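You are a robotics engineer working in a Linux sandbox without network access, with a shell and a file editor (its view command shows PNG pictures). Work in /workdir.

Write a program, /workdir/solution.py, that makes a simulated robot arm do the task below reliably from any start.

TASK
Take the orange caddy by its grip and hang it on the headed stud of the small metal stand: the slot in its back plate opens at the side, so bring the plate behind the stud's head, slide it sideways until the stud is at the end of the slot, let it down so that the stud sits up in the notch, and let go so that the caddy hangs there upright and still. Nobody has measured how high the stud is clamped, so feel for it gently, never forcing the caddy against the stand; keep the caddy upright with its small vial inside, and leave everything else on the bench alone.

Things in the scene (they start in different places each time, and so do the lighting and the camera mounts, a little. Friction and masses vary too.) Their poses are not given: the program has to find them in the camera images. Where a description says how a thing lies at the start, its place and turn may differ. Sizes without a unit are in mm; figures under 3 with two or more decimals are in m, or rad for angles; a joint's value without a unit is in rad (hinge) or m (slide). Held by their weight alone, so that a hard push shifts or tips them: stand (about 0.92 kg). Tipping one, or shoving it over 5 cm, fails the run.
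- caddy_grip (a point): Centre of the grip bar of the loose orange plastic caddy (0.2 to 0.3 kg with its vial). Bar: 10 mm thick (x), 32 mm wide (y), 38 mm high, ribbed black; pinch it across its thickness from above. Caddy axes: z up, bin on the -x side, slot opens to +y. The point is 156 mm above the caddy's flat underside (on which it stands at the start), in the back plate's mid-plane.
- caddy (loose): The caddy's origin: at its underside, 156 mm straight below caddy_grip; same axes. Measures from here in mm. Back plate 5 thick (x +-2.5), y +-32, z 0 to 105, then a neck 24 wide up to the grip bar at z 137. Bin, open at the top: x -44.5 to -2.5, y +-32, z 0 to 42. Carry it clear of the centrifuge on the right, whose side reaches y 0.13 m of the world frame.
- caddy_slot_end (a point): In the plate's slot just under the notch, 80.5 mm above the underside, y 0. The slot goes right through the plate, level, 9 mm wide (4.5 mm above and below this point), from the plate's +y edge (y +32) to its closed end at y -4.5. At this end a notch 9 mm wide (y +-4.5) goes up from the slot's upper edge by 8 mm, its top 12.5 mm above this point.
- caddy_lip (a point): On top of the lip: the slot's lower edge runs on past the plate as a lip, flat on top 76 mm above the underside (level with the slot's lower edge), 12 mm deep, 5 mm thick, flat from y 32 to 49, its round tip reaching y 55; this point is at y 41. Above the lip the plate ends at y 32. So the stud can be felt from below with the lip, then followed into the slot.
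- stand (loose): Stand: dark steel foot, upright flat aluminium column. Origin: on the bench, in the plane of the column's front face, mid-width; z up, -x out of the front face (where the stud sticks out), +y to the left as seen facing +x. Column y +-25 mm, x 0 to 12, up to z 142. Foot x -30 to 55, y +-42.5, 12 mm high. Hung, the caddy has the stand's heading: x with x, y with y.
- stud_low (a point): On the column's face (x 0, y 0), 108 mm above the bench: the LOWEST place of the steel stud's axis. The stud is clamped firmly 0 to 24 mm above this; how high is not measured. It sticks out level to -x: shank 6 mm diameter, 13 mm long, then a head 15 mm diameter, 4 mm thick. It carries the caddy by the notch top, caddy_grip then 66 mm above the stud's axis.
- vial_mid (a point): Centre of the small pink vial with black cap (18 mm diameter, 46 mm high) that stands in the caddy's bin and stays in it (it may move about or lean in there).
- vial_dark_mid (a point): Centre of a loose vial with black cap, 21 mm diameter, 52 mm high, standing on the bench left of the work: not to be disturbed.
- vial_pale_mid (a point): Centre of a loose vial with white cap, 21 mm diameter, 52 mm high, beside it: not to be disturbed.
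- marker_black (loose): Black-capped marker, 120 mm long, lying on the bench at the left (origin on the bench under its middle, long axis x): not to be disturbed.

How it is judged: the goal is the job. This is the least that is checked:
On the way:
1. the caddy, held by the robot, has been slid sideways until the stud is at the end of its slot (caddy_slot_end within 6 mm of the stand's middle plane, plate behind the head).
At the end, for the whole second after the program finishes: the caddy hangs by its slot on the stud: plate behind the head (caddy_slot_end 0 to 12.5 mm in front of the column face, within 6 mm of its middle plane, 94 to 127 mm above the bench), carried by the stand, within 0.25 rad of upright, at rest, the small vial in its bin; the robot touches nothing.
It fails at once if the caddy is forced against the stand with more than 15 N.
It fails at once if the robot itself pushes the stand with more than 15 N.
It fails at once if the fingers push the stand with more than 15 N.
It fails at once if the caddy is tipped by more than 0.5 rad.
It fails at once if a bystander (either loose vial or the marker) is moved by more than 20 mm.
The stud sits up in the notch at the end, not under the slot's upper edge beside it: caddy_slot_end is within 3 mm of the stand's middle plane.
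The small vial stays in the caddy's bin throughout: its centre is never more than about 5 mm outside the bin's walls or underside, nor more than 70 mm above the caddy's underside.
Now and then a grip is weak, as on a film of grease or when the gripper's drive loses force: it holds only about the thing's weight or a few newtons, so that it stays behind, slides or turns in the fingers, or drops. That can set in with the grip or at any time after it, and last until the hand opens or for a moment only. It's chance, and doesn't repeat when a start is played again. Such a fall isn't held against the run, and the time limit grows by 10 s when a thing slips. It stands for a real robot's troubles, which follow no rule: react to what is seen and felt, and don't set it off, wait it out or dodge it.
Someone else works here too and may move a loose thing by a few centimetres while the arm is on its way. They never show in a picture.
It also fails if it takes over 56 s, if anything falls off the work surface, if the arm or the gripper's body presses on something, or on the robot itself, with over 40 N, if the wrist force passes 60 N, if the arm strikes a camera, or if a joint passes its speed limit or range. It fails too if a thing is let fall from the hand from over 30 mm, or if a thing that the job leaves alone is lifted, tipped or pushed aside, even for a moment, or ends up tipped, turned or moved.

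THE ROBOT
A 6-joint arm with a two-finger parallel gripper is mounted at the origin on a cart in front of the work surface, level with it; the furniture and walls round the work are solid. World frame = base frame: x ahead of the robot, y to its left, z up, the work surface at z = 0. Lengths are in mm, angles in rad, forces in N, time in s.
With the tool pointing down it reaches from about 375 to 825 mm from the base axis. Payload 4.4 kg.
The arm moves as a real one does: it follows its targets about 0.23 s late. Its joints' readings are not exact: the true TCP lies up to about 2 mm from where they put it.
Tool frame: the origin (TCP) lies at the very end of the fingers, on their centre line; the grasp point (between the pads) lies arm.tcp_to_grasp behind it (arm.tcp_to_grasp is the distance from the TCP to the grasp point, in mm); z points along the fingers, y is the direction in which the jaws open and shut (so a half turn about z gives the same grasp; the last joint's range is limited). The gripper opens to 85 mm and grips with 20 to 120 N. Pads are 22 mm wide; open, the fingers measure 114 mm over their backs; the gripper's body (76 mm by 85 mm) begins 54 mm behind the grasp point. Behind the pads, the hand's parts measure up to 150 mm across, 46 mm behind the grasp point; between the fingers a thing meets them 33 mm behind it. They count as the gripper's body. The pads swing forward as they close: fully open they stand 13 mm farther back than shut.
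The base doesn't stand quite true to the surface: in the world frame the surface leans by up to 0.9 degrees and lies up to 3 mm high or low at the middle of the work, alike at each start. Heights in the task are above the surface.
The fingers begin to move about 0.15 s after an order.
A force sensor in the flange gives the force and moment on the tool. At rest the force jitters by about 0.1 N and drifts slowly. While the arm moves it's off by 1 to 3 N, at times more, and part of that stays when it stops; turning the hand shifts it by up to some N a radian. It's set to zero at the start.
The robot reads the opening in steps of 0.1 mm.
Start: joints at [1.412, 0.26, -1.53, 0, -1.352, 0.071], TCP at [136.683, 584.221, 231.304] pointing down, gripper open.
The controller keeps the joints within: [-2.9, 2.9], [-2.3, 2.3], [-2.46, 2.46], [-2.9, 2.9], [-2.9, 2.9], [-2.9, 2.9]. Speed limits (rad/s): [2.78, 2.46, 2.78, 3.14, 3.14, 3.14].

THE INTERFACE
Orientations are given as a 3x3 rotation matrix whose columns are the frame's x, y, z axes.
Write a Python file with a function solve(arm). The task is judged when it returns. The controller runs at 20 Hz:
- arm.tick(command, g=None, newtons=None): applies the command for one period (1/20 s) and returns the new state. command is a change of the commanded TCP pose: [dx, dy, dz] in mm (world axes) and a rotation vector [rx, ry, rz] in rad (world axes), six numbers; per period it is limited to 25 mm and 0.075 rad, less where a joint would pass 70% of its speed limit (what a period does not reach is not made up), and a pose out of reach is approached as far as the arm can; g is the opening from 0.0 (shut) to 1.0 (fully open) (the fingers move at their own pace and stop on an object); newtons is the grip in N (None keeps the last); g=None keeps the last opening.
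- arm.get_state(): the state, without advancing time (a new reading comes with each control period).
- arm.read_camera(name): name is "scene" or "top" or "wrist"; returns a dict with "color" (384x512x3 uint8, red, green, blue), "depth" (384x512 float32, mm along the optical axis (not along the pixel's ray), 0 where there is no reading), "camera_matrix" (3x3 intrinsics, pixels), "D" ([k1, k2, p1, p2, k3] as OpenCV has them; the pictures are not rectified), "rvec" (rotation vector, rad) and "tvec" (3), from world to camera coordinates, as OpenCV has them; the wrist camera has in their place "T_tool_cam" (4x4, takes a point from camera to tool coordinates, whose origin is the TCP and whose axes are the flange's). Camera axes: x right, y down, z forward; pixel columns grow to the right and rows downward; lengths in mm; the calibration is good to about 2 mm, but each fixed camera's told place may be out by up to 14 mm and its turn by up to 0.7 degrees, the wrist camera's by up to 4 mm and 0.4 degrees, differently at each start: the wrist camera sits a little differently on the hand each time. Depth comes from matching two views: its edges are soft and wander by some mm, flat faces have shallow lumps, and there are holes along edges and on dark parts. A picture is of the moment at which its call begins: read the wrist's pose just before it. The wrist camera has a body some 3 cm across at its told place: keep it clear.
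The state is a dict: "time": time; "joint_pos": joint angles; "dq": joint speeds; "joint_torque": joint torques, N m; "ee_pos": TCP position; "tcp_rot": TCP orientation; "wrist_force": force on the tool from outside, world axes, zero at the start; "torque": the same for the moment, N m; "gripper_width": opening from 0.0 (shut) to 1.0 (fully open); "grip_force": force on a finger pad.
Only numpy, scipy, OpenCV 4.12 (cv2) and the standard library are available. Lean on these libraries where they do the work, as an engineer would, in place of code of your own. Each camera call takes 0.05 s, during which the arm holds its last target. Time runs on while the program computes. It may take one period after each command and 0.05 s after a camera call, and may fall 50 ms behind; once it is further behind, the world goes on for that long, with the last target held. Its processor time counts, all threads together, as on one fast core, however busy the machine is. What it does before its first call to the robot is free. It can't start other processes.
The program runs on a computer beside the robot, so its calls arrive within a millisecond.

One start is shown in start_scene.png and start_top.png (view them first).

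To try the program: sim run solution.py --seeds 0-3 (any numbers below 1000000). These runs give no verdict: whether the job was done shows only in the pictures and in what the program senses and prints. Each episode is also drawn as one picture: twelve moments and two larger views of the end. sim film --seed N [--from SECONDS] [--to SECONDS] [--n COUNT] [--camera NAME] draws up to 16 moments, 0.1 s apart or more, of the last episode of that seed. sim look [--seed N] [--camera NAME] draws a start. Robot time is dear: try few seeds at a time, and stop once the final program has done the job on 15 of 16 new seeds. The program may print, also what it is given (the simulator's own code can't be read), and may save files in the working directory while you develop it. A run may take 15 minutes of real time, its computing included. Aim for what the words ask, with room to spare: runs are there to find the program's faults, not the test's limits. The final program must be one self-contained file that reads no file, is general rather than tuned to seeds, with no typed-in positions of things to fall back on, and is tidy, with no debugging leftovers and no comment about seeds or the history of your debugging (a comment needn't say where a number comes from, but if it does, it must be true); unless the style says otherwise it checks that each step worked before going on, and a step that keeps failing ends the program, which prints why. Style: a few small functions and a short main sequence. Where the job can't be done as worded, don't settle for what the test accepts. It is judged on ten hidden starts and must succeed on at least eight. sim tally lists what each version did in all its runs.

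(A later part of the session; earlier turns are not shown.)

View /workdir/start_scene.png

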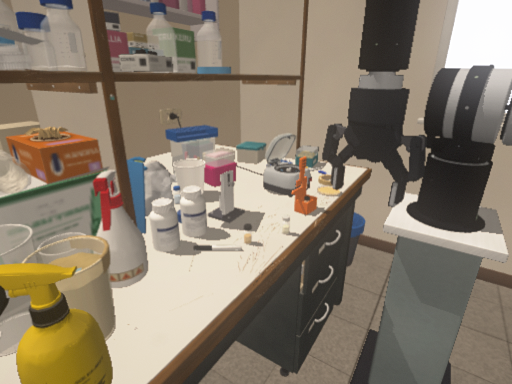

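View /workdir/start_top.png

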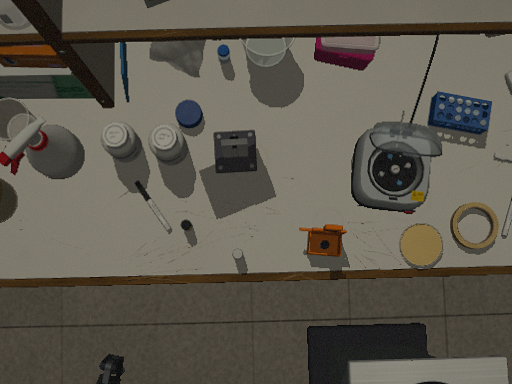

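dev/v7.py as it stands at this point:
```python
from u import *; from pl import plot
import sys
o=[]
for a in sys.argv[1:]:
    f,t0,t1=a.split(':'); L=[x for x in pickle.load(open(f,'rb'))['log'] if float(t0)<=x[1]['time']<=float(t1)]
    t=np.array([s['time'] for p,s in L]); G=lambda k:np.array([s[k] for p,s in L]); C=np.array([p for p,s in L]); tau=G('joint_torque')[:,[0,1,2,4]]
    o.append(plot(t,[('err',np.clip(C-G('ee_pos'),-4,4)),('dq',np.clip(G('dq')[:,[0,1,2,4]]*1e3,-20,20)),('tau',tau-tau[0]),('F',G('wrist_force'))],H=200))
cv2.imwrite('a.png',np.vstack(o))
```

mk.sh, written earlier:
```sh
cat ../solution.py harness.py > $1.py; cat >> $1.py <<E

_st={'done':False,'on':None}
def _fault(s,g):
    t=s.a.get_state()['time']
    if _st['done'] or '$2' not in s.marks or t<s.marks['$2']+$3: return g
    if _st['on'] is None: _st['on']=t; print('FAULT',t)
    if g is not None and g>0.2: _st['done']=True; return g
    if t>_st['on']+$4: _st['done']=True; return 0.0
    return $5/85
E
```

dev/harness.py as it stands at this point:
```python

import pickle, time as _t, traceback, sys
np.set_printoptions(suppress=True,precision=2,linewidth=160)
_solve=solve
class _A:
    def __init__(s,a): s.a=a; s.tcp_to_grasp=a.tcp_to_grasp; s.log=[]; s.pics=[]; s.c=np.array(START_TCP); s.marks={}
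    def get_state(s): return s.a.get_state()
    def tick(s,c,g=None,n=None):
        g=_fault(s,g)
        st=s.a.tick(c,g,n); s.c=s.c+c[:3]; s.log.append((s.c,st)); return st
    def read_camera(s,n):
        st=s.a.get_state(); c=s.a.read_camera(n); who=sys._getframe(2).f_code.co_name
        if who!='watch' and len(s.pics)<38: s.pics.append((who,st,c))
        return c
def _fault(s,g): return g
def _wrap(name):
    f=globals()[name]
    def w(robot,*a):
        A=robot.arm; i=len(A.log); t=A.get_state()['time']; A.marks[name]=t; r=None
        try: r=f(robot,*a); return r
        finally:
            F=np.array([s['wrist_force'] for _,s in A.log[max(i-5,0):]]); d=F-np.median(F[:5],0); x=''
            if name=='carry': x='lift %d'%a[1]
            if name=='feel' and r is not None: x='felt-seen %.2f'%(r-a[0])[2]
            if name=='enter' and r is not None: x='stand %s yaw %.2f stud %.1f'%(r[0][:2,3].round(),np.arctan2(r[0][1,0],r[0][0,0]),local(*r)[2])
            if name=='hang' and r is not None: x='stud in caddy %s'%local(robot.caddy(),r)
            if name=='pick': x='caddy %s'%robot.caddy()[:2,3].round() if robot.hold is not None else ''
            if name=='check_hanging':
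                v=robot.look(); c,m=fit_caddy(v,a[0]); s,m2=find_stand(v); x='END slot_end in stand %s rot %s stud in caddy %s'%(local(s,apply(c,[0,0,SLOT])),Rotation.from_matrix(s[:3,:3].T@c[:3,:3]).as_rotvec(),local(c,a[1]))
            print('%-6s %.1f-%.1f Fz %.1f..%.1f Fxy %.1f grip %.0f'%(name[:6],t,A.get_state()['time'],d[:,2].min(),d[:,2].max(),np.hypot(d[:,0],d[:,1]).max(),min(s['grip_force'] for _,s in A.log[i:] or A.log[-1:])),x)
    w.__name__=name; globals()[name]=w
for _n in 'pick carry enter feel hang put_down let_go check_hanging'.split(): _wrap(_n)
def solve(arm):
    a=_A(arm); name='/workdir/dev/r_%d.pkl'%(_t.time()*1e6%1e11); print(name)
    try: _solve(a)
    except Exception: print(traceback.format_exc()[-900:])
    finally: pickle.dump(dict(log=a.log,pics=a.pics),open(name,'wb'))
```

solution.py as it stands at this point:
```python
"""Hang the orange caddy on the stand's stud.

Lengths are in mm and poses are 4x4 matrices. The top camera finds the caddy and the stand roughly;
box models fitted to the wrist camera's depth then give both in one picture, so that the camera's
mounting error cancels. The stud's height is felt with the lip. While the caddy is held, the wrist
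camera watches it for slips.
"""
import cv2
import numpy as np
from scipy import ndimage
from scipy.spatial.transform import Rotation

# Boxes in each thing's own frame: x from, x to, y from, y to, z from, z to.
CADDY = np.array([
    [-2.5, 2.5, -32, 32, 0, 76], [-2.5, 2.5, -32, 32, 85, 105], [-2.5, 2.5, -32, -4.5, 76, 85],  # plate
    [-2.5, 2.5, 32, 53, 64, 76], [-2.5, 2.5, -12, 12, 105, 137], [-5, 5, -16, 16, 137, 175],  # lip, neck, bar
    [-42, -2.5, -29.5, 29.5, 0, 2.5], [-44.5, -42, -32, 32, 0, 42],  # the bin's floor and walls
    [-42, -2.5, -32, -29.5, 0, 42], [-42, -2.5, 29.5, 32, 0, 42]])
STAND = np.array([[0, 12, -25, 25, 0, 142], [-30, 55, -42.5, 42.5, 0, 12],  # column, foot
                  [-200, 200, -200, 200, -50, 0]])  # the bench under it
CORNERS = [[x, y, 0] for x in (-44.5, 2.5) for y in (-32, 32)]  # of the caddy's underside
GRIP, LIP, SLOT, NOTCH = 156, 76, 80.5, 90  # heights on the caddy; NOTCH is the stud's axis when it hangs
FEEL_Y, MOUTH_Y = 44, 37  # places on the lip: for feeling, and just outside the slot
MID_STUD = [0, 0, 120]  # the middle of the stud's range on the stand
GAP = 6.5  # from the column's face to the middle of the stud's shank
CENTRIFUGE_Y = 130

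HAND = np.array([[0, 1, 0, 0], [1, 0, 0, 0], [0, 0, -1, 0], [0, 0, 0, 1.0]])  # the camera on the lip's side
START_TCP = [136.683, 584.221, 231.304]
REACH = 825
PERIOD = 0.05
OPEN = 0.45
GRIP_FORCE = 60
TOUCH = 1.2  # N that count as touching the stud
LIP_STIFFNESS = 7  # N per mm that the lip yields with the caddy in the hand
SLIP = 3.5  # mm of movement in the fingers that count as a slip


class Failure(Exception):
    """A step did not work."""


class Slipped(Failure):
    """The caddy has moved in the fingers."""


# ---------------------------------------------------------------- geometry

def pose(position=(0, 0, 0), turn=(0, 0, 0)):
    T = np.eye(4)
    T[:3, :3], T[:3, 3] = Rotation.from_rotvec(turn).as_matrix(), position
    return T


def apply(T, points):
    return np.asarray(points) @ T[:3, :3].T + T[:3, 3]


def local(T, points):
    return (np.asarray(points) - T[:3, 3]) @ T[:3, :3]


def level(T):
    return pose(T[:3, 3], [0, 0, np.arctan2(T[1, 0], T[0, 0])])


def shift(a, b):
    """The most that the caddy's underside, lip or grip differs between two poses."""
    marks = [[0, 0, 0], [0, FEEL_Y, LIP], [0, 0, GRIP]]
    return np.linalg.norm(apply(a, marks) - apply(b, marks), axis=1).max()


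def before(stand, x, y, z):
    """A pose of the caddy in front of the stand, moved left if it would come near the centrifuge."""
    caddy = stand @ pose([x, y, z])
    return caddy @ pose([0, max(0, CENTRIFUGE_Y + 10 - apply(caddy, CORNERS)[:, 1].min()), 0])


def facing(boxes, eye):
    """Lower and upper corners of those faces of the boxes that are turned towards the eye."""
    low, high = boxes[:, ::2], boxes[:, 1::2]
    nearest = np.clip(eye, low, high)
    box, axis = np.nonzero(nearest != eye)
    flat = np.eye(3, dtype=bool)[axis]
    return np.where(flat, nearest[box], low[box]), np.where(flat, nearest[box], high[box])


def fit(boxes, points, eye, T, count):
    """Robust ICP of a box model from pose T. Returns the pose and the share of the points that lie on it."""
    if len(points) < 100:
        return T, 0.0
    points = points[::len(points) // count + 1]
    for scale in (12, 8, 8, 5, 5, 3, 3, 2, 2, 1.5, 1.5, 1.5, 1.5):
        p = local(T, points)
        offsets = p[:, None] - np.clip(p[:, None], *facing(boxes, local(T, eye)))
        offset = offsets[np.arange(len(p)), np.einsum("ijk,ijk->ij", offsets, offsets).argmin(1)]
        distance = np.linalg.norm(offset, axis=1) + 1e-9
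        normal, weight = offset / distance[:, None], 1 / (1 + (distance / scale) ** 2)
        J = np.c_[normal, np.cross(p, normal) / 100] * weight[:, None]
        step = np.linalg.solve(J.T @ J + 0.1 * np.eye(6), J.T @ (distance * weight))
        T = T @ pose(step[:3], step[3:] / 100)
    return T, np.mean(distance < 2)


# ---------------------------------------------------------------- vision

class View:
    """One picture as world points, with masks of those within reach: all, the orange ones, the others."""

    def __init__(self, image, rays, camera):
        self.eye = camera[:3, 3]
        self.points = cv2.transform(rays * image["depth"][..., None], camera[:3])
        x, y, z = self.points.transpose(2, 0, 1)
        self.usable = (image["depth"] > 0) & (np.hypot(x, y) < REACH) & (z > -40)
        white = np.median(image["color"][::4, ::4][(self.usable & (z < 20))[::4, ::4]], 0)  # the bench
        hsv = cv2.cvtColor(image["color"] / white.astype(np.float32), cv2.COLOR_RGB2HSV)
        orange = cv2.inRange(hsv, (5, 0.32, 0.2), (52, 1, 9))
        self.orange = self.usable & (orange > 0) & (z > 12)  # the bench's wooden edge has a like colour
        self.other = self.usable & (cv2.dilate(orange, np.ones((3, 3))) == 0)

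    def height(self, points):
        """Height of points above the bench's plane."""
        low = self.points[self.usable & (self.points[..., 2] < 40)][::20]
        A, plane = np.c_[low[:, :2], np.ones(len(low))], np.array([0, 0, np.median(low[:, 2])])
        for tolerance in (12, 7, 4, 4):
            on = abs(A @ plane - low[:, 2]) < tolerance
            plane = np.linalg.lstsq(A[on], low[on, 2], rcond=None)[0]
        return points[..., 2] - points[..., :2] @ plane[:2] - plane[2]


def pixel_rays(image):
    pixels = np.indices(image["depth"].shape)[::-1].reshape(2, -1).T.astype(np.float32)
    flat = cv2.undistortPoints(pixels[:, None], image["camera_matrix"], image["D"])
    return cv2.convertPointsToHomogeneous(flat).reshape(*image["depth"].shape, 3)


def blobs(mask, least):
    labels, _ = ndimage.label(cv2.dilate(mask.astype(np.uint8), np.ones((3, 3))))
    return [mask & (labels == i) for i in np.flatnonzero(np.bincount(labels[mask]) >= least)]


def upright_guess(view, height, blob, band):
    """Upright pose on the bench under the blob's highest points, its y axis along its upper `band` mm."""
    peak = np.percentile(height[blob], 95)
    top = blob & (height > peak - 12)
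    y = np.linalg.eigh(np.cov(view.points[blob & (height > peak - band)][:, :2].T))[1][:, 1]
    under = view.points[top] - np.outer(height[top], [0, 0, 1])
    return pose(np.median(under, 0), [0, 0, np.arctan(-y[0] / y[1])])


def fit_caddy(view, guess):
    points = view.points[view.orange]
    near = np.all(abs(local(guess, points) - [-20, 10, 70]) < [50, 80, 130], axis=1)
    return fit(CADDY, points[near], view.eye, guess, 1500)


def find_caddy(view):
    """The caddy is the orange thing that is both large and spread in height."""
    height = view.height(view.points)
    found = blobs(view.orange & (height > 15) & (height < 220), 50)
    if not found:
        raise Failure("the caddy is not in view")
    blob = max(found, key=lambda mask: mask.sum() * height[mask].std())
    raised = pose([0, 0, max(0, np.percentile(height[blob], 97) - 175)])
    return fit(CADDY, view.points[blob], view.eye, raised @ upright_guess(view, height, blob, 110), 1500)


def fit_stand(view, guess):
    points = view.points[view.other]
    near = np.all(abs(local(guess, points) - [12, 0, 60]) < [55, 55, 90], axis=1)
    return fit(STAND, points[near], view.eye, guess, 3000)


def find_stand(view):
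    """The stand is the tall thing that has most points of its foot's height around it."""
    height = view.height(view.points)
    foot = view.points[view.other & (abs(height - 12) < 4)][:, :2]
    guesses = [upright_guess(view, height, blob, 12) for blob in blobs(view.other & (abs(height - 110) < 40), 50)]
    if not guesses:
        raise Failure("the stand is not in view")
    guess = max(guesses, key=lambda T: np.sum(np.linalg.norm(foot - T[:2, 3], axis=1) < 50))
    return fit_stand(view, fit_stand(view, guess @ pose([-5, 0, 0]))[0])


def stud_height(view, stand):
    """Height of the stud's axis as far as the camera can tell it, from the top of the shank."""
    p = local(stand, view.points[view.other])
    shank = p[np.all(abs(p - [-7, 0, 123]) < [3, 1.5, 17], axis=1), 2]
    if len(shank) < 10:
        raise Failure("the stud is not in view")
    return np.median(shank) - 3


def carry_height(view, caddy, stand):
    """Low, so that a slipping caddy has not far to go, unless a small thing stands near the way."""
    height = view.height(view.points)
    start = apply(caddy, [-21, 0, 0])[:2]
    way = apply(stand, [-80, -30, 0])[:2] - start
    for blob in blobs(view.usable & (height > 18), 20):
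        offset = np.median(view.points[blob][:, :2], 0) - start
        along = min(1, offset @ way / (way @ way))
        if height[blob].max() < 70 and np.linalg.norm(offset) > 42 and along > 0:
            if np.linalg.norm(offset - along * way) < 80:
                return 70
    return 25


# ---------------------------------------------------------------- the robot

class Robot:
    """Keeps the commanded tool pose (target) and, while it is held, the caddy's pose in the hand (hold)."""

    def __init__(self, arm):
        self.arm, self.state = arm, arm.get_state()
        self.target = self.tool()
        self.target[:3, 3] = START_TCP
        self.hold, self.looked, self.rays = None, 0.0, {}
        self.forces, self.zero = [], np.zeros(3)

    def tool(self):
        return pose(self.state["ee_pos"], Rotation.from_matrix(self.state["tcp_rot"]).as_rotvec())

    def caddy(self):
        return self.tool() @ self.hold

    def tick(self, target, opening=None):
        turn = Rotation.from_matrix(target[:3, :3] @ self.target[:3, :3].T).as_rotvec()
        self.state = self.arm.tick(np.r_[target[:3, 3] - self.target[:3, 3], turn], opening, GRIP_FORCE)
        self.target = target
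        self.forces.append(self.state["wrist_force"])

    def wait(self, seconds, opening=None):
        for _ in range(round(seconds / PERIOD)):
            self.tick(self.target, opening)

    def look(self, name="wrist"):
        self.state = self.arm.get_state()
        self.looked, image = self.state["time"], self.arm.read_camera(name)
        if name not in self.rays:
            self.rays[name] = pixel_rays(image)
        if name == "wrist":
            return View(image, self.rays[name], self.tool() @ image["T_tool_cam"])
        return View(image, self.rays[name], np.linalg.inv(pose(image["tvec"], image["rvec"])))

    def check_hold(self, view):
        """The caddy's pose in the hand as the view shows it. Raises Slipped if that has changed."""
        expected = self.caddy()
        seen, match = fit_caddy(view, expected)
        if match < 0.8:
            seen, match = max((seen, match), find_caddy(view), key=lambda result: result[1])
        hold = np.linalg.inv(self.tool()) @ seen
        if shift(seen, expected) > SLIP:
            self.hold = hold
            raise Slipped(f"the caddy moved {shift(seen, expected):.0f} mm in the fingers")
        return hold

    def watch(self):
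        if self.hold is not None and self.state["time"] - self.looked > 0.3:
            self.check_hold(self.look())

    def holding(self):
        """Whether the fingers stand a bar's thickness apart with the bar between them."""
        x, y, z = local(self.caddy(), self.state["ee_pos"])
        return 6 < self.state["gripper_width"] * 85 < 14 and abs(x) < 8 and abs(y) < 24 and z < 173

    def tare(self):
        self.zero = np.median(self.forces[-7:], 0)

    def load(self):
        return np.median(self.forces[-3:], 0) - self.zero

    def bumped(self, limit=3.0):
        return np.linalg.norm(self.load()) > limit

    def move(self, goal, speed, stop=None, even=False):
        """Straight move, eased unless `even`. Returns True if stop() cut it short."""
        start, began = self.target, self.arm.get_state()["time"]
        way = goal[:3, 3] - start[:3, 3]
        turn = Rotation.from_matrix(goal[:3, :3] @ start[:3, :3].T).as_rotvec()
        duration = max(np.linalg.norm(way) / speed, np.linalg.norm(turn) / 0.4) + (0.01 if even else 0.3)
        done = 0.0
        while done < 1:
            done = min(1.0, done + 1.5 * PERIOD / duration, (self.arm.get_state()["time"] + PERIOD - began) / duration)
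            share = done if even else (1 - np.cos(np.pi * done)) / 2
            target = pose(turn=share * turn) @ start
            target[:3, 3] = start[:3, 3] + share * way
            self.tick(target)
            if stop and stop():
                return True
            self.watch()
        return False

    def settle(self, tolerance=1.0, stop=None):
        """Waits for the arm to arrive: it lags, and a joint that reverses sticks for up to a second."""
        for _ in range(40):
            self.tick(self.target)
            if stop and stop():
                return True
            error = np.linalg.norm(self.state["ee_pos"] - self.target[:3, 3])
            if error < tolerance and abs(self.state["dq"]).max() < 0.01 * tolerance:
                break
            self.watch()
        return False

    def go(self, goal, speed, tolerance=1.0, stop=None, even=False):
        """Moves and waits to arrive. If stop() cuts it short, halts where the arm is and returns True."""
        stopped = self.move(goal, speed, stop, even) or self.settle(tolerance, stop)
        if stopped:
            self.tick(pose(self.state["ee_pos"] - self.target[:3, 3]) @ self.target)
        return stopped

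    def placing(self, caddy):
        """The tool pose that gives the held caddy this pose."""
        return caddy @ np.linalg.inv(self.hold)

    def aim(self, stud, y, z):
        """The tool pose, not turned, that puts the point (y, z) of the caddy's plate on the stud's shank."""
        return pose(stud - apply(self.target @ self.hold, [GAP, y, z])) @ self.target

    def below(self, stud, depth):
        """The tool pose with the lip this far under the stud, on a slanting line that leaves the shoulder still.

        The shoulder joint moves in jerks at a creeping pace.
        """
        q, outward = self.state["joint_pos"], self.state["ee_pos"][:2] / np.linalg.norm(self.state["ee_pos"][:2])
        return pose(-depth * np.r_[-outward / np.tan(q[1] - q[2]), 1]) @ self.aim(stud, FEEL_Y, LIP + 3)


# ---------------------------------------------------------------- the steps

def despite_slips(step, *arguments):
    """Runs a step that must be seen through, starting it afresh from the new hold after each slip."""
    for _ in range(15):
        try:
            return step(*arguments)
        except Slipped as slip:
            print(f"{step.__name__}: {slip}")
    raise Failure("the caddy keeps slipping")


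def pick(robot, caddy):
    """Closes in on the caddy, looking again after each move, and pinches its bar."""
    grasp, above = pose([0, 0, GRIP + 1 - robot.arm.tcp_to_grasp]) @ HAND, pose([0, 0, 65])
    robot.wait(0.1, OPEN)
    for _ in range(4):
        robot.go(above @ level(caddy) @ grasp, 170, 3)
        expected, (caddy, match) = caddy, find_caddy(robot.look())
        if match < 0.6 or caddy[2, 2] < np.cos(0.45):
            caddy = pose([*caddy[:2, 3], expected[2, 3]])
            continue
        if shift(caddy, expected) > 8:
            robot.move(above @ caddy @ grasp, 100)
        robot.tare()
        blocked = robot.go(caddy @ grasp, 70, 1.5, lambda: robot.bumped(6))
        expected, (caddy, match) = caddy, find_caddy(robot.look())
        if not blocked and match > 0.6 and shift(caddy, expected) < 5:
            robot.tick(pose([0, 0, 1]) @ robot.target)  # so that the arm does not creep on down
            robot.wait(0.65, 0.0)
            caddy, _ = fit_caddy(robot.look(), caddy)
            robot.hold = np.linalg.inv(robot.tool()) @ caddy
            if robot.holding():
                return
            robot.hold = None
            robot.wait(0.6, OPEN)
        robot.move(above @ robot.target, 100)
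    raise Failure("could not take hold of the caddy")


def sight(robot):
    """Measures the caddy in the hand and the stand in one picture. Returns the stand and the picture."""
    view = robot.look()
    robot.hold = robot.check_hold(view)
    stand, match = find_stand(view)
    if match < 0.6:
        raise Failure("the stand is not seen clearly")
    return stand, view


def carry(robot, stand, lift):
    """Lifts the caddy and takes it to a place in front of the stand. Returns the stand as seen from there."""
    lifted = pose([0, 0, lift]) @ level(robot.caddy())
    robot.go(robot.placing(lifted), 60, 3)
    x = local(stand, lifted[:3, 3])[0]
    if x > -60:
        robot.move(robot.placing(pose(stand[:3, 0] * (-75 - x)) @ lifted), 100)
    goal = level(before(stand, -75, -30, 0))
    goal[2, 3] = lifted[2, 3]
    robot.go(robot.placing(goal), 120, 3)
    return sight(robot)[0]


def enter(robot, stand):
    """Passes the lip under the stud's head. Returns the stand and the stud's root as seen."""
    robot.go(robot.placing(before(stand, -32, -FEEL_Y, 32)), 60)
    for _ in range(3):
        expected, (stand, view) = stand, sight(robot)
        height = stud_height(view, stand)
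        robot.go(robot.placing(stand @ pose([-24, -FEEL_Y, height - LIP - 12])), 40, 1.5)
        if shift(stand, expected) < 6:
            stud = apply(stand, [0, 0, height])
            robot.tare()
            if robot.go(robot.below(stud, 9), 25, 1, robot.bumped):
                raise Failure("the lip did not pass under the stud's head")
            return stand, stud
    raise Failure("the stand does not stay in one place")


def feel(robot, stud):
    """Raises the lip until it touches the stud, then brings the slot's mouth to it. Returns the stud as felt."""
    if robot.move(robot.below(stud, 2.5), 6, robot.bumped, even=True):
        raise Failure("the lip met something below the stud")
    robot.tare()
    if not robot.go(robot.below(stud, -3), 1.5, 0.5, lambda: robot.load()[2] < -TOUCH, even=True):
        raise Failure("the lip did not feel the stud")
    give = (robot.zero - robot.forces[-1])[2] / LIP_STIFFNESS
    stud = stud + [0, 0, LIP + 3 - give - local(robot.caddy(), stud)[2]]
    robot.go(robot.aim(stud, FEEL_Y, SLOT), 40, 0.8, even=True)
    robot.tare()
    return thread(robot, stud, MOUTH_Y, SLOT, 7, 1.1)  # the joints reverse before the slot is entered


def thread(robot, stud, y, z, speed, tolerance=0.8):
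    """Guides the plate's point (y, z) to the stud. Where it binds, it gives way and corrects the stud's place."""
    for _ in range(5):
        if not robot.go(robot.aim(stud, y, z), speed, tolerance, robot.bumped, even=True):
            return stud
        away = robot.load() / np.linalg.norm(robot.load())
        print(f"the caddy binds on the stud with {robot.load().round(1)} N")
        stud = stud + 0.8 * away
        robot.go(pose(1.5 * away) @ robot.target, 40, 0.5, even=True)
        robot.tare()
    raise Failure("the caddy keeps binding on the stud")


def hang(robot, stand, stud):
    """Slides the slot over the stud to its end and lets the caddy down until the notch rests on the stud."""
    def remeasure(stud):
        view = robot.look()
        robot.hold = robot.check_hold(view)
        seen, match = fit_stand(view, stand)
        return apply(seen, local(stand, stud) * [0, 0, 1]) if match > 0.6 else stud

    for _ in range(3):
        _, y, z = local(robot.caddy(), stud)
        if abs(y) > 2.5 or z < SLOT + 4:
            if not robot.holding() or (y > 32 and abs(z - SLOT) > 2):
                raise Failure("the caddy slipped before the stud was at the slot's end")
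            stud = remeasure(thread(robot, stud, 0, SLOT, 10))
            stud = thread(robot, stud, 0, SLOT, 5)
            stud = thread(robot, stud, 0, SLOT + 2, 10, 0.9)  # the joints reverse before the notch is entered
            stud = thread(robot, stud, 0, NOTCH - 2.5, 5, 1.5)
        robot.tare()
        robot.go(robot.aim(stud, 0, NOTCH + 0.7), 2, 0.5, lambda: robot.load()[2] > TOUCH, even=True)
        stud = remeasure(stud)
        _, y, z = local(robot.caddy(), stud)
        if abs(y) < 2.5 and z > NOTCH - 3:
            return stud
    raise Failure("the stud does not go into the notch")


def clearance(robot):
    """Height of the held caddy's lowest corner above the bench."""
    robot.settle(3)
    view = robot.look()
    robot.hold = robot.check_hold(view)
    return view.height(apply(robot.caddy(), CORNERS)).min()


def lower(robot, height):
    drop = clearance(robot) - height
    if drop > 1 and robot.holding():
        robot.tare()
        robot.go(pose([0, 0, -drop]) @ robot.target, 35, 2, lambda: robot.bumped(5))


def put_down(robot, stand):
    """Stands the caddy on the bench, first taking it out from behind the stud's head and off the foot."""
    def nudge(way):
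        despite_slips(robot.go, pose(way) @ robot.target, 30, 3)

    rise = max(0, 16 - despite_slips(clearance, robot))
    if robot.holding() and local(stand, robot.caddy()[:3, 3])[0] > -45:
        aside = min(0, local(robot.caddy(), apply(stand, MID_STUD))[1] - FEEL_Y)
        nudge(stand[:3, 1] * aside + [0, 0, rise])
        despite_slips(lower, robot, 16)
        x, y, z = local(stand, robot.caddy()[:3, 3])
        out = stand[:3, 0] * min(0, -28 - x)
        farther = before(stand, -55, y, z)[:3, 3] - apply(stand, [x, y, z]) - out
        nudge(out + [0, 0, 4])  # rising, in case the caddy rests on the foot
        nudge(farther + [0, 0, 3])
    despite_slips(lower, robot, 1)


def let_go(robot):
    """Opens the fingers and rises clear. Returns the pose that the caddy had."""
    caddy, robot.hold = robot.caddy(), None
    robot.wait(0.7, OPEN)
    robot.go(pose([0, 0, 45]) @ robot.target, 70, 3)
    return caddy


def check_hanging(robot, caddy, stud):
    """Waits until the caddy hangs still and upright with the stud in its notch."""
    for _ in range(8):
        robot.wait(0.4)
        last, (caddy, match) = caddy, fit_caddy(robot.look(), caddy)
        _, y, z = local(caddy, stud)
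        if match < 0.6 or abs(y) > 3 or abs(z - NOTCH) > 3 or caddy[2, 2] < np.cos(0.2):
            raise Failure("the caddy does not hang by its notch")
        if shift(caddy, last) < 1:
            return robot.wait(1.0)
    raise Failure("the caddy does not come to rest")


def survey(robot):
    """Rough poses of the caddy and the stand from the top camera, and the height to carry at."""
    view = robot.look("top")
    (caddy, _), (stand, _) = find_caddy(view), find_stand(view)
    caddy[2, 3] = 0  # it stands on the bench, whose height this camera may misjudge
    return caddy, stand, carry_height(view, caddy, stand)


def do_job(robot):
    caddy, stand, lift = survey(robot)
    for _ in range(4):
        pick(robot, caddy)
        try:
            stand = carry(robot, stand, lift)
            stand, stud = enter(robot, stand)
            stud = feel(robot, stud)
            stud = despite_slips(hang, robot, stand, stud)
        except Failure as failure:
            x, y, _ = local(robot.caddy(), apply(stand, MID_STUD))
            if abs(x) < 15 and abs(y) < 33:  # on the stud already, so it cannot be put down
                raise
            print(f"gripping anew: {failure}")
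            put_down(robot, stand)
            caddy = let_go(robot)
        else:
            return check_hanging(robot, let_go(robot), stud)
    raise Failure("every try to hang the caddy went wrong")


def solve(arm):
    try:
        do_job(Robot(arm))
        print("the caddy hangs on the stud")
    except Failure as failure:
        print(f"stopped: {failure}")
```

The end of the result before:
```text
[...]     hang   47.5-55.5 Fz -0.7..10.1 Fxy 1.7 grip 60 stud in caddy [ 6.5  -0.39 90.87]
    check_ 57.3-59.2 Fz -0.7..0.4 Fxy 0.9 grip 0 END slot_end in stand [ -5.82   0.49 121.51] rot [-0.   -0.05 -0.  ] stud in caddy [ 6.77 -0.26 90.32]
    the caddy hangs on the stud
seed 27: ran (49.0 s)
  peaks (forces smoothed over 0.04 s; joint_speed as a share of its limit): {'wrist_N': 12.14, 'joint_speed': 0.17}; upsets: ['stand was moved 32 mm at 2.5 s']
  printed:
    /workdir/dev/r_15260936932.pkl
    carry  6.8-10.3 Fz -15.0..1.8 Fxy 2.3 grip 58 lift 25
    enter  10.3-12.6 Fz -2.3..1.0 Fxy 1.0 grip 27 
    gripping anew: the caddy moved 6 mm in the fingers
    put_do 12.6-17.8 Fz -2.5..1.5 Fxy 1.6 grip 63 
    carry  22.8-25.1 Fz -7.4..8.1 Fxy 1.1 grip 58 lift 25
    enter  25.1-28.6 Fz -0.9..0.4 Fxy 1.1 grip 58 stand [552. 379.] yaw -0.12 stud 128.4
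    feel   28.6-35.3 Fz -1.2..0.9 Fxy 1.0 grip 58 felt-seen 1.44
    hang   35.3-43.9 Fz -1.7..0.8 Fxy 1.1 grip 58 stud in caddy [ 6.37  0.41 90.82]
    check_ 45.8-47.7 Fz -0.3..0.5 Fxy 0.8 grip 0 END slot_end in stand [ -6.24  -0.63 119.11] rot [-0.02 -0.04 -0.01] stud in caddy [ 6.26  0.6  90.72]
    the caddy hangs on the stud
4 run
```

```bash
cd /workdir/dev; python3 v7.py r_15260916419.pkl:19:31 r_15260916419.pkl:50:57
```

View /workdir/dev/a.png

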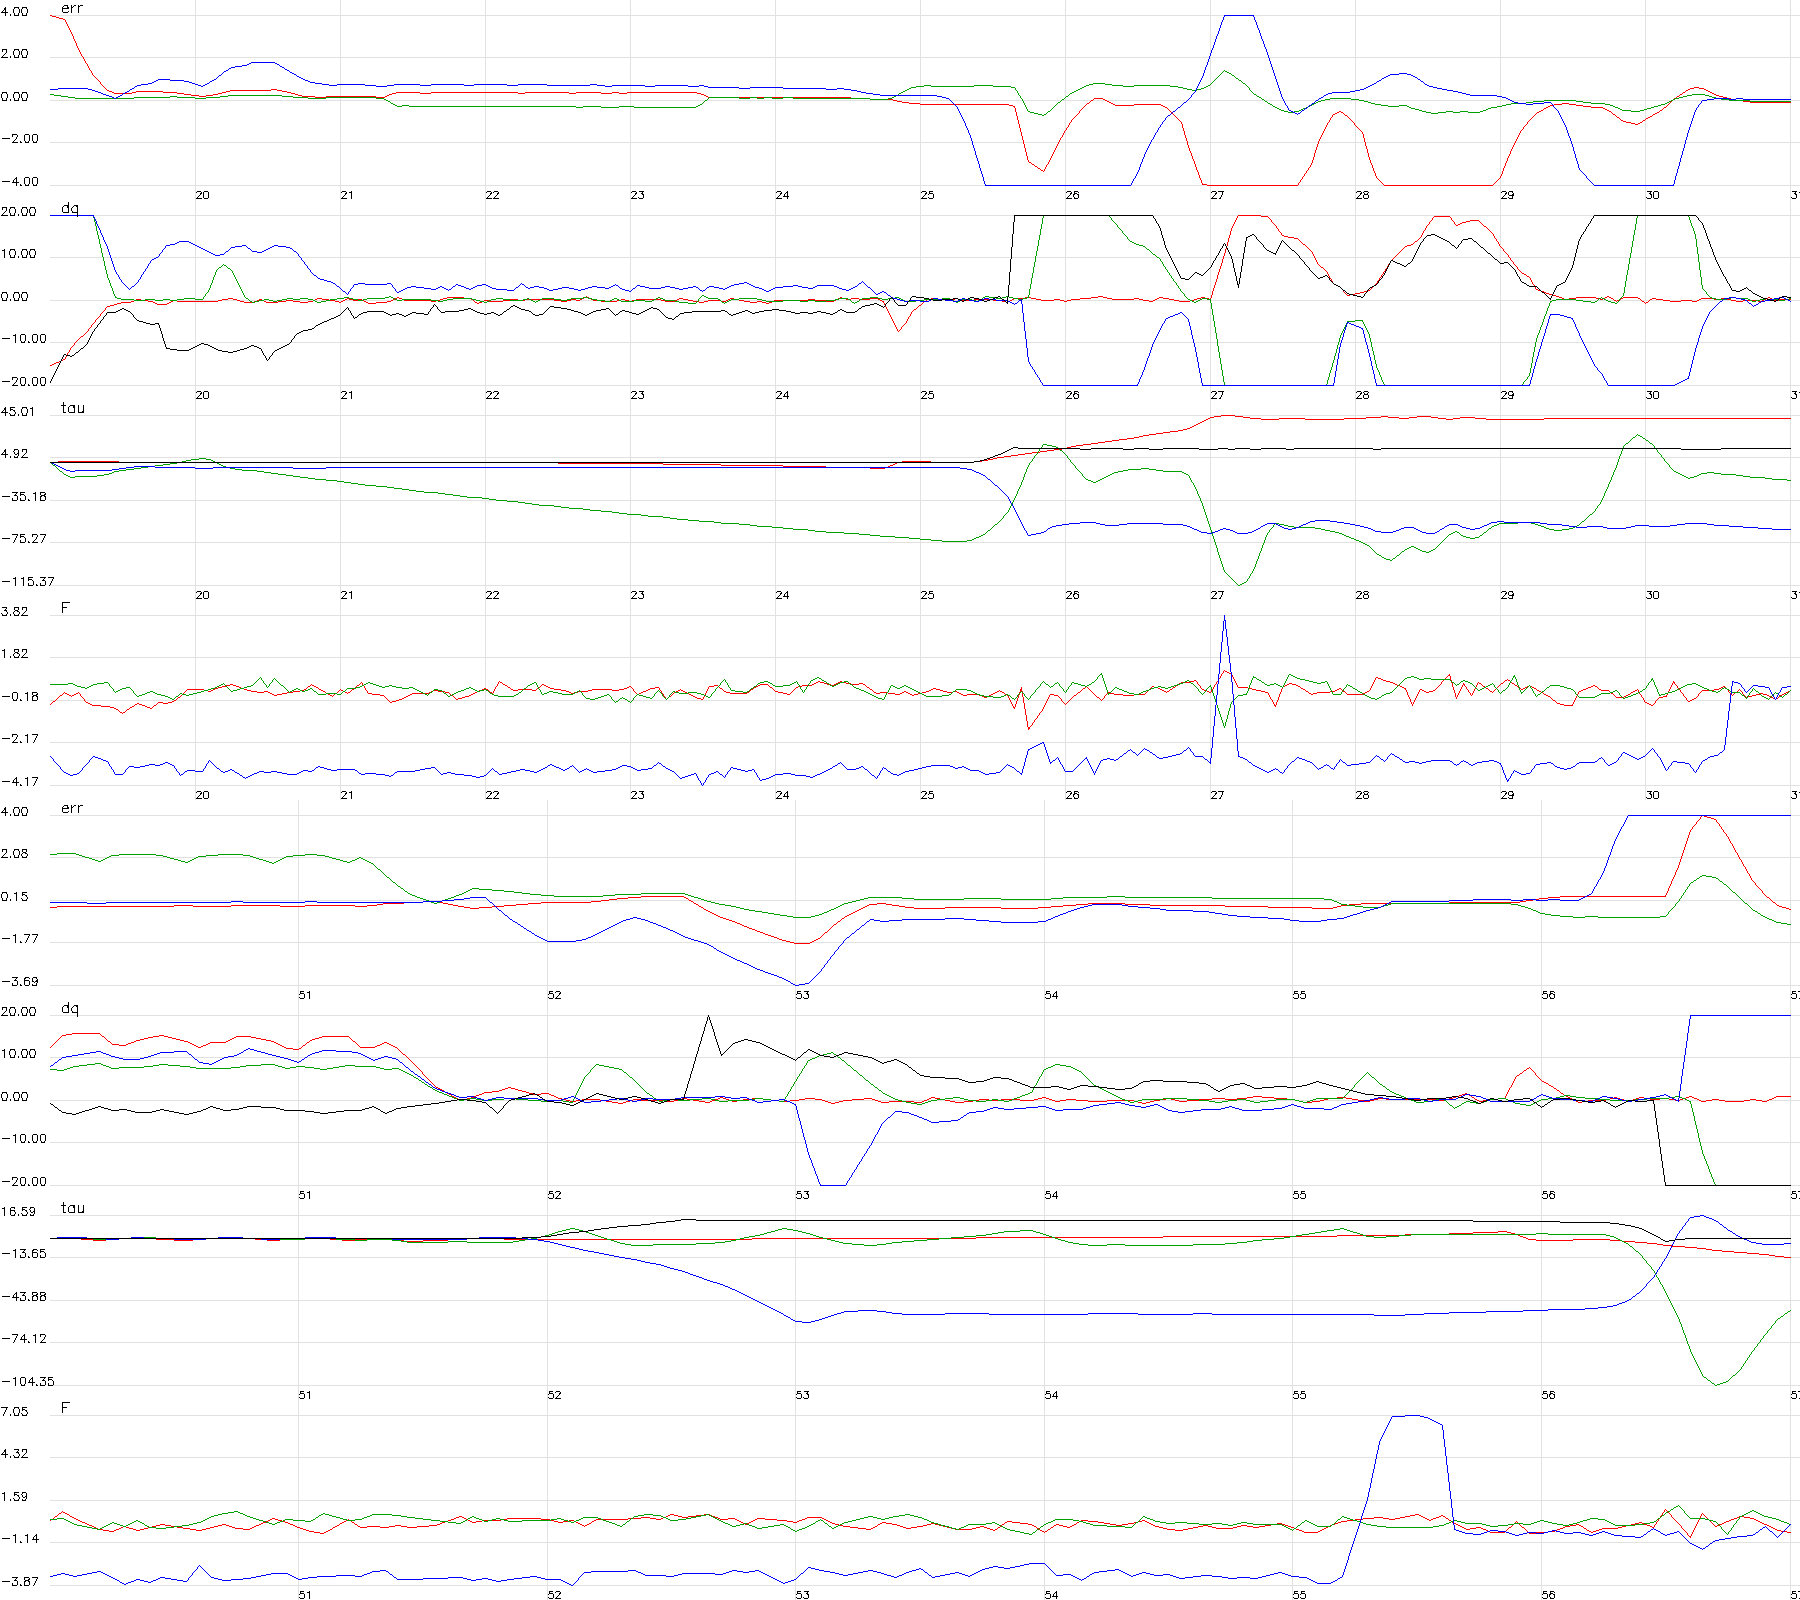

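```bash
cd /workdir; python3 - <<'E'
t=open('solution.py').read()
def rep(a,b):
    global t
    assert t.count(a)==1,a
    t=t.replace(a,b)
a=t.index("def pick("); b=t.index("def sight(")
t=t[:a]+'''def pick(robot, caddy, hover):
    """Closes in on the caddy from `hover` mm above it, looking again after each move, and pinches its bar."""
    grasp, above = pose([0, 0, GRIP + 1 - robot.arm.tcp_to_grasp]) @ HAND, pose([0, 0, hover])
    robot.wait(0.1, OPEN)
    for _ in range(4):
        robot.go(above @ level(caddy) @ grasp, 170, 3)
        expected, (caddy, match) = caddy, find_caddy(robot.look())
        if match > 0.6 and caddy[2, 2] > np.cos(0.45):
            if shift(caddy, expected) > 8:
                robot.move(above @ caddy @ grasp, 100)
            robot.tare()
            blocked = robot.go(caddy @ grasp, 70, 1.5, lambda: robot.bumped(6))
            expected, (caddy, match) = caddy, find_caddy(robot.look())
            if not blocked and match > 0.6 and shift(caddy, expected) < 5 and pinch(robot, caddy):
                return
        caddy, above = pose([0, 0, expected[2, 3] - caddy[2, 3]]) @ caddy, pose([0, 0, HOVER])
        robot.move(pose([0, 0, (above @ caddy @ grasp - robot.target)[2, 3]]) @ robot.target, 100)
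    raise Failure("could not take hold of the caddy")


def pinch(robot, caddy):
    """Shuts the fingers and measures the hold. Opens them again if they have not got the bar."""
    robot.tick(pose([0, 0, 1]) @ robot.target)  # so that the arm does not creep on down
    robot.wait(0.65, 0.0)
    caddy, _ = fit_caddy(robot.look(), caddy)
    robot.hold = np.linalg.inv(robot.tool()) @ caddy
    if robot.holding():
        return True
    release(robot)
    return False


def release(robot):
    """Opens the fingers. Returns the pose that the caddy had."""
    caddy, robot.hold = robot.caddy(), None
    robot.wait(0.6, OPEN)
    return caddy


'''+t[b:]
a=t.index("    lifted = pose([0, 0, lift])"); b=t.index("    return sight(robot)[0]")
t=t[:a]+'''    caddy, goal = level(robot.caddy()), level(before(stand, -72, -30, 0))
    goal[2, 3] = caddy[2, 3]
    far = shift(caddy, goal) > 35
    up = pose([0, 0, lift if far else LOW_CARRY])
    robot.go(robot.placing(up @ caddy), 60, 3)
    x = local(stand, caddy[:3, 3])[0]
    if x > -50:  # beside the stand: back first, then across
        robot.move(robot.placing(pose(stand[:3, 0] * (-72 - x)) @ up @ caddy), 100)
    if far:
        robot.go(robot.placing(up @ goal), 120, 3)
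'''+t[b:]
rep("                return 70\n    return 25","                return HIGH_CARRY\n    return LOW_CARRY")
rep("CENTRIFUGE_Y = 130\n","CENTRIFUGE_Y = 130\nHOVER, LOW_CARRY, HIGH_CARRY = 65, 25, 70\n")
rep("-FEEL_Y, 32)), 60)","-FEEL_Y, 32)), 70, 2)")
rep("robot.below(stud, -3), 1.5","robot.below(stud, -2.3), 1.5")
rep('''    stud = stud + [0, 0, LIP + 3 - give - local(robot.caddy(), stud)[2]]
    robot.go(robot.aim(stud, FEEL_Y, SLOT), 40, 0.8, even=True)
    robot.tare()
''','''    touching = robot.tool()
    robot.go(pose([0, 0, LIP + 3 - SLOT - give]) @ robot.target, 40, 0.8, even=True)
    robot.hold = robot.check_hold(robot.look())  # a weak grip may have yielded to the touch
    stud = stud + [0, 0, LIP + 3 - give - local(touching @ robot.hold, stud)[2]]
''')
rep('''        robot.go(pose(1.5 * away) @ robot.target, 40, 0.5, even=True)
''','''        robot.go(pose(1.2 * away) @ robot.target, 40, 0.7, even=True)
        robot.wait(0.25)
''')
rep('''            stud = thread(robot, stud, 0, SLOT, 5)
            stud = thread(robot, stud, 0, SLOT + 2, 10, 0.9)  # the joints reverse before the notch is entered
            stud = thread(robot, stud, 0, NOTCH - 2.5, 5, 1.5)
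        robot.tare()
        robot.go(robot.aim(stud, 0, NOTCH + 0.7), 2, 0.5, lambda: robot.load()[2] > TOUCH, even=True)
''','''            stud = thread(robot, stud, 0.4, SLOT, 5)  # off centre: the arm strays outwards as it starts down
            stud = thread(robot, stud, 0.4, NOTCH - 3, 4, 1.5)
        robot.tare()
        robot.go(robot.aim(stud, 0, NOTCH - 0.7), 2.5, 0.8, lambda: robot.load()[2] > TOUCH, even=True)
''')
rep('''lets the caddy down until the notch rests on the stud."""''','''lets the caddy down until the notch all but rests on it."""''')
rep("rise = max(0, 16 - ","rise = max(0, 18 - ")
rep("despite_slips(lower, robot, 16)","despite_slips(lower, robot, 21)  # over the foot, and the lip under the lowest place of the head")
rep("nudge(out + [0, 0, 4])","nudge(out + [0, 0, 3])")
rep("nudge(farther + [0, 0, 3])","nudge(farther + [0, 0, 2])")
rep("pose(way) @ robot.target, 30, 3)","pose(way) @ robot.target, 35, 4)")
a=t.index("def let_go"); b=t.index("def check_hanging")
t=t[:a]+'''def withdraw(robot):
    robot.go(pose([0, 0, 45]) @ robot.target, 80, 4)


'''+t[b:]
rep("return robot.wait(1.0)","return robot.wait(0.6)")
rep('''    for _ in range(4):
        pick(robot, caddy)
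''','''    hover = HOVER
    for _ in range(4):
        pick(robot, caddy, hover)
''')
rep('''            caddy = let_go(robot)
        else:
            return check_hanging(robot, let_go(robot), stud)
''','''            hover = 0 if robot.holding() else HOVER
            caddy = release(robot)
            if hover:
                withdraw(robot)
        else:
            caddy = release(robot)
            withdraw(robot)
            return check_hanging(robot, caddy, stud)
''')
open('solution.py','w').write(t)
E
cd dev; rm r_*; sed -i 's/put_down let_go/put_down/' harness.py; cat ../solution.py harness.py > run.py; sh mk.sh f2 feel 1.5 0.15 10.0; cd ..; sim run dev/f2.py --seeds 23 | grep -v drawn; sim run dev/run.py --seeds 28-31 | grep -v "drawn"
```

```text
seed 23: ran (45.3 s)
  peaks (forces smoothed over 0.04 s; joint_speed as a share of its limit): {'wrist_N': 18.12, 'joint_speed': 0.16}; upsets: ['stand was moved 27 mm at 2.7 s']
  printed:
    /workdir/dev/r_15433976603.pkl
    pick   0.1-6.4 Fz -1.0..18.4 Fxy 2.1 grip 0 caddy [507. 246.]
    carry  6.4-8.9 Fz -20.9..5.0 Fxy 6.0 grip 58 lift 25
    enter  8.9-12.5 Fz -0.8..1.2 Fxy 1.0 grip 58 stand [636. 367.] yaw -0.25 stud 109.4
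    FAULT 14.0
    feel   12.5-14.4 Fz -0.7..5.8 Fxy 1.4 grip 0 
    gripping anew: the caddy moved 16 mm in the fingers
    put_do 14.4-18.7 Fz -2.5..3.8 Fxy 1.3 grip 59 
    pick   19.3-22.4 Fz -0.7..12.0 Fxy 1.2 grip 0 caddy [572. 337.]
    carry  22.4-23.6 Fz -15.6..0.1 Fxy 2.4 grip 58 lift 25
    enter  23.6-26.6 Fz -0.5..1.6 Fxy 1.2 grip 58 stand [636. 367.] yaw -0.25 stud 109.4
    feel   26.6-33.8 Fz -4.5..0.4 Fxy 1.1 grip 58 felt-seen 0.23
    hang   33.8-40.8 Fz -1.2..0.6 Fxy 1.1 grip 59 stud in caddy [ 6.75  0.07 89.41]
    check_ 42.5-44.0 Fz -1.1..0.1 Fxy 1.3 grip 0 END slot_end in stand [-6.14 -0.04 99.85] rot [-0.01 -0.05  0.01] stud in caddy [ 6.34  0.17 90.05]
    the caddy hangs on the stud
1 run
seed 28: ran (32.0 s, 0.05 s of it while the program computed)
  peaks (forces smoothed over 0.04 s; joint_speed as a share of its limit): {'wrist_N': 3.58, 'joint_speed': 0.24}
  printed:
    /workdir/dev/r_15490115124.pkl
    pick   0.1-6.4 Fz -1.8..2.3 Fxy 1.4 grip 0 caddy [455. 218.]
    carry  6.4-9.6 Fz -1.3..0.5 Fxy 1.3 grip 60 lift 25
    enter  9.6-12.9 Fz -1.0..0.8 Fxy 1.5 grip 60 stand [577. 321.] yaw -0.30 stud 127.8
    feel   12.9-20.6 Fz -1.8..0.5 Fxy 1.1 grip 60 felt-seen -0.13
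    hang   20.6-27.5 Fz -0.3..1.2 Fxy 1.1 grip 60 stud in caddy [ 6.62  0.25 88.91]
    check_ 29.1-30.7 Fz -0.2..1.0 Fxy 0.9 grip 0 END slot_end in stand [ -7.36   0.07 118.37] rot [-0.04 -0.07  0.01] stud in caddy [ 7.64 -0.71 89.07]
    the caddy hangs on the stud
seed 29: ran (28.0 s)
  peaks (forces smoothed over 0.04 s; joint_speed as a share of its limit): {'wrist_N': 13.03, 'joint_speed': 0.17}
  printed:
    /workdir/dev/r_15490149245.pkl
    pick   0.1-5.7 Fz -1.4..14.9 Fxy 2.0 grip 0 caddy [422. 227.]
    carry  5.7-6.7 Fz -16.1..0.4 Fxy 3.4 grip 58 lift 25
    enter  6.7-9.9 Fz -0.8..0.9 Fxy 1.6 grip 58 stand [503. 238.] yaw -0.15 stud 131.3
    feel   9.9-16.6 Fz -3.9..0.6 Fxy 1.3 grip 58 felt-seen 0.51
    hang   16.6-23.5 Fz -0.8..1.1 Fxy 1.8 grip 59 stud in caddy [ 6.71  0.17 88.93]
    check_ 25.1-26.7 Fz -0.6..0.2 Fxy 0.8 grip 0 END slot_end in stand [ -6.26  -0.27 121.9 ] rot [ 0.   -0.05  0.01] stud in caddy [ 6.78  0.39 90.06]
    the caddy hangs on the stud
seed 30: ran (31.3 s, 0.05 s of it while the program computed)
  peaks (forces smoothed over 0.04 s; joint_speed as a share of its limit): {'wrist_N': 8.21, 'joint_speed': 0.21}
  printed:
    /workdir/dev/r_15490090926.pkl
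    pick   0.1-6.1 Fz -1.0..8.7 Fxy 1.7 grip 0 caddy [463. 279.]
    carry  6.1-8.6 Fz -12.3..0.3 Fxy 2.3 grip 58 lift 25
    enter  8.6-11.9 Fz -0.9..0.7 Fxy 1.5 grip 58 stand [583. 244.] yaw 0.03 stud 129.6
    feel   11.9-19.7 Fz -4.2..0.8 Fxy 0.9 grip 58 felt-seen 0.47
    hang   19.7-26.8 Fz -0.7..0.8 Fxy 1.0 grip 59 stud in caddy [ 6.53  0.03 89.24]
    check_ 28.4-30.0 Fz -1.1..0.1 Fxy 1.1 grip 0 END slot_end in stand [ -6.42  -0.1  120.32] rot [-0.   -0.05  0.  ] stud in caddy [ 6.83 -0.16 89.85]
    the caddy hangs on the stud
seed 31: ran (29.5 s, 0.05 s of it while the program computed)
  peaks (forces smoothed over 0.04 s; joint_speed as a share of its limit): {'wrist_N': 17.31, 'joint_speed': 0.16}; upsets: ['stand was moved 18 mm at 4.7 s']
  printed:
    /workdir/dev/r_15490137569.pkl
    pick   0.1-6.3 Fz -1.3..16.5 Fxy 1.9 grip 0 caddy [480. 261.]
    carry  6.3-8.7 Fz -20.4..0.2 Fxy 2.9 grip 58 lift 25
    enter  8.7-11.6 Fz -0.9..0.7 Fxy 1.2 grip 58 stand [602. 377.] yaw -0.04 stud 124.9
    feel   11.6-17.9 Fz -4.2..0.8 Fxy 1.3 grip 58 felt-seen 0.26
    hang   17.9-24.9 Fz -0.9..0.7 Fxy 1.5 grip 59 stud in caddy [ 6.58 -0.02 89.05]
    check_ 26.6-28.1 Fz -1.0..0.4 Fxy 0.7 grip 0 END slot_end in stand [ -6.32   0.38 115.41] rot [-0.01 -0.05  0.01] stud in caddy [ 6.3  -0.4  89.82]
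    the caddy hangs on the stud
4 run
```

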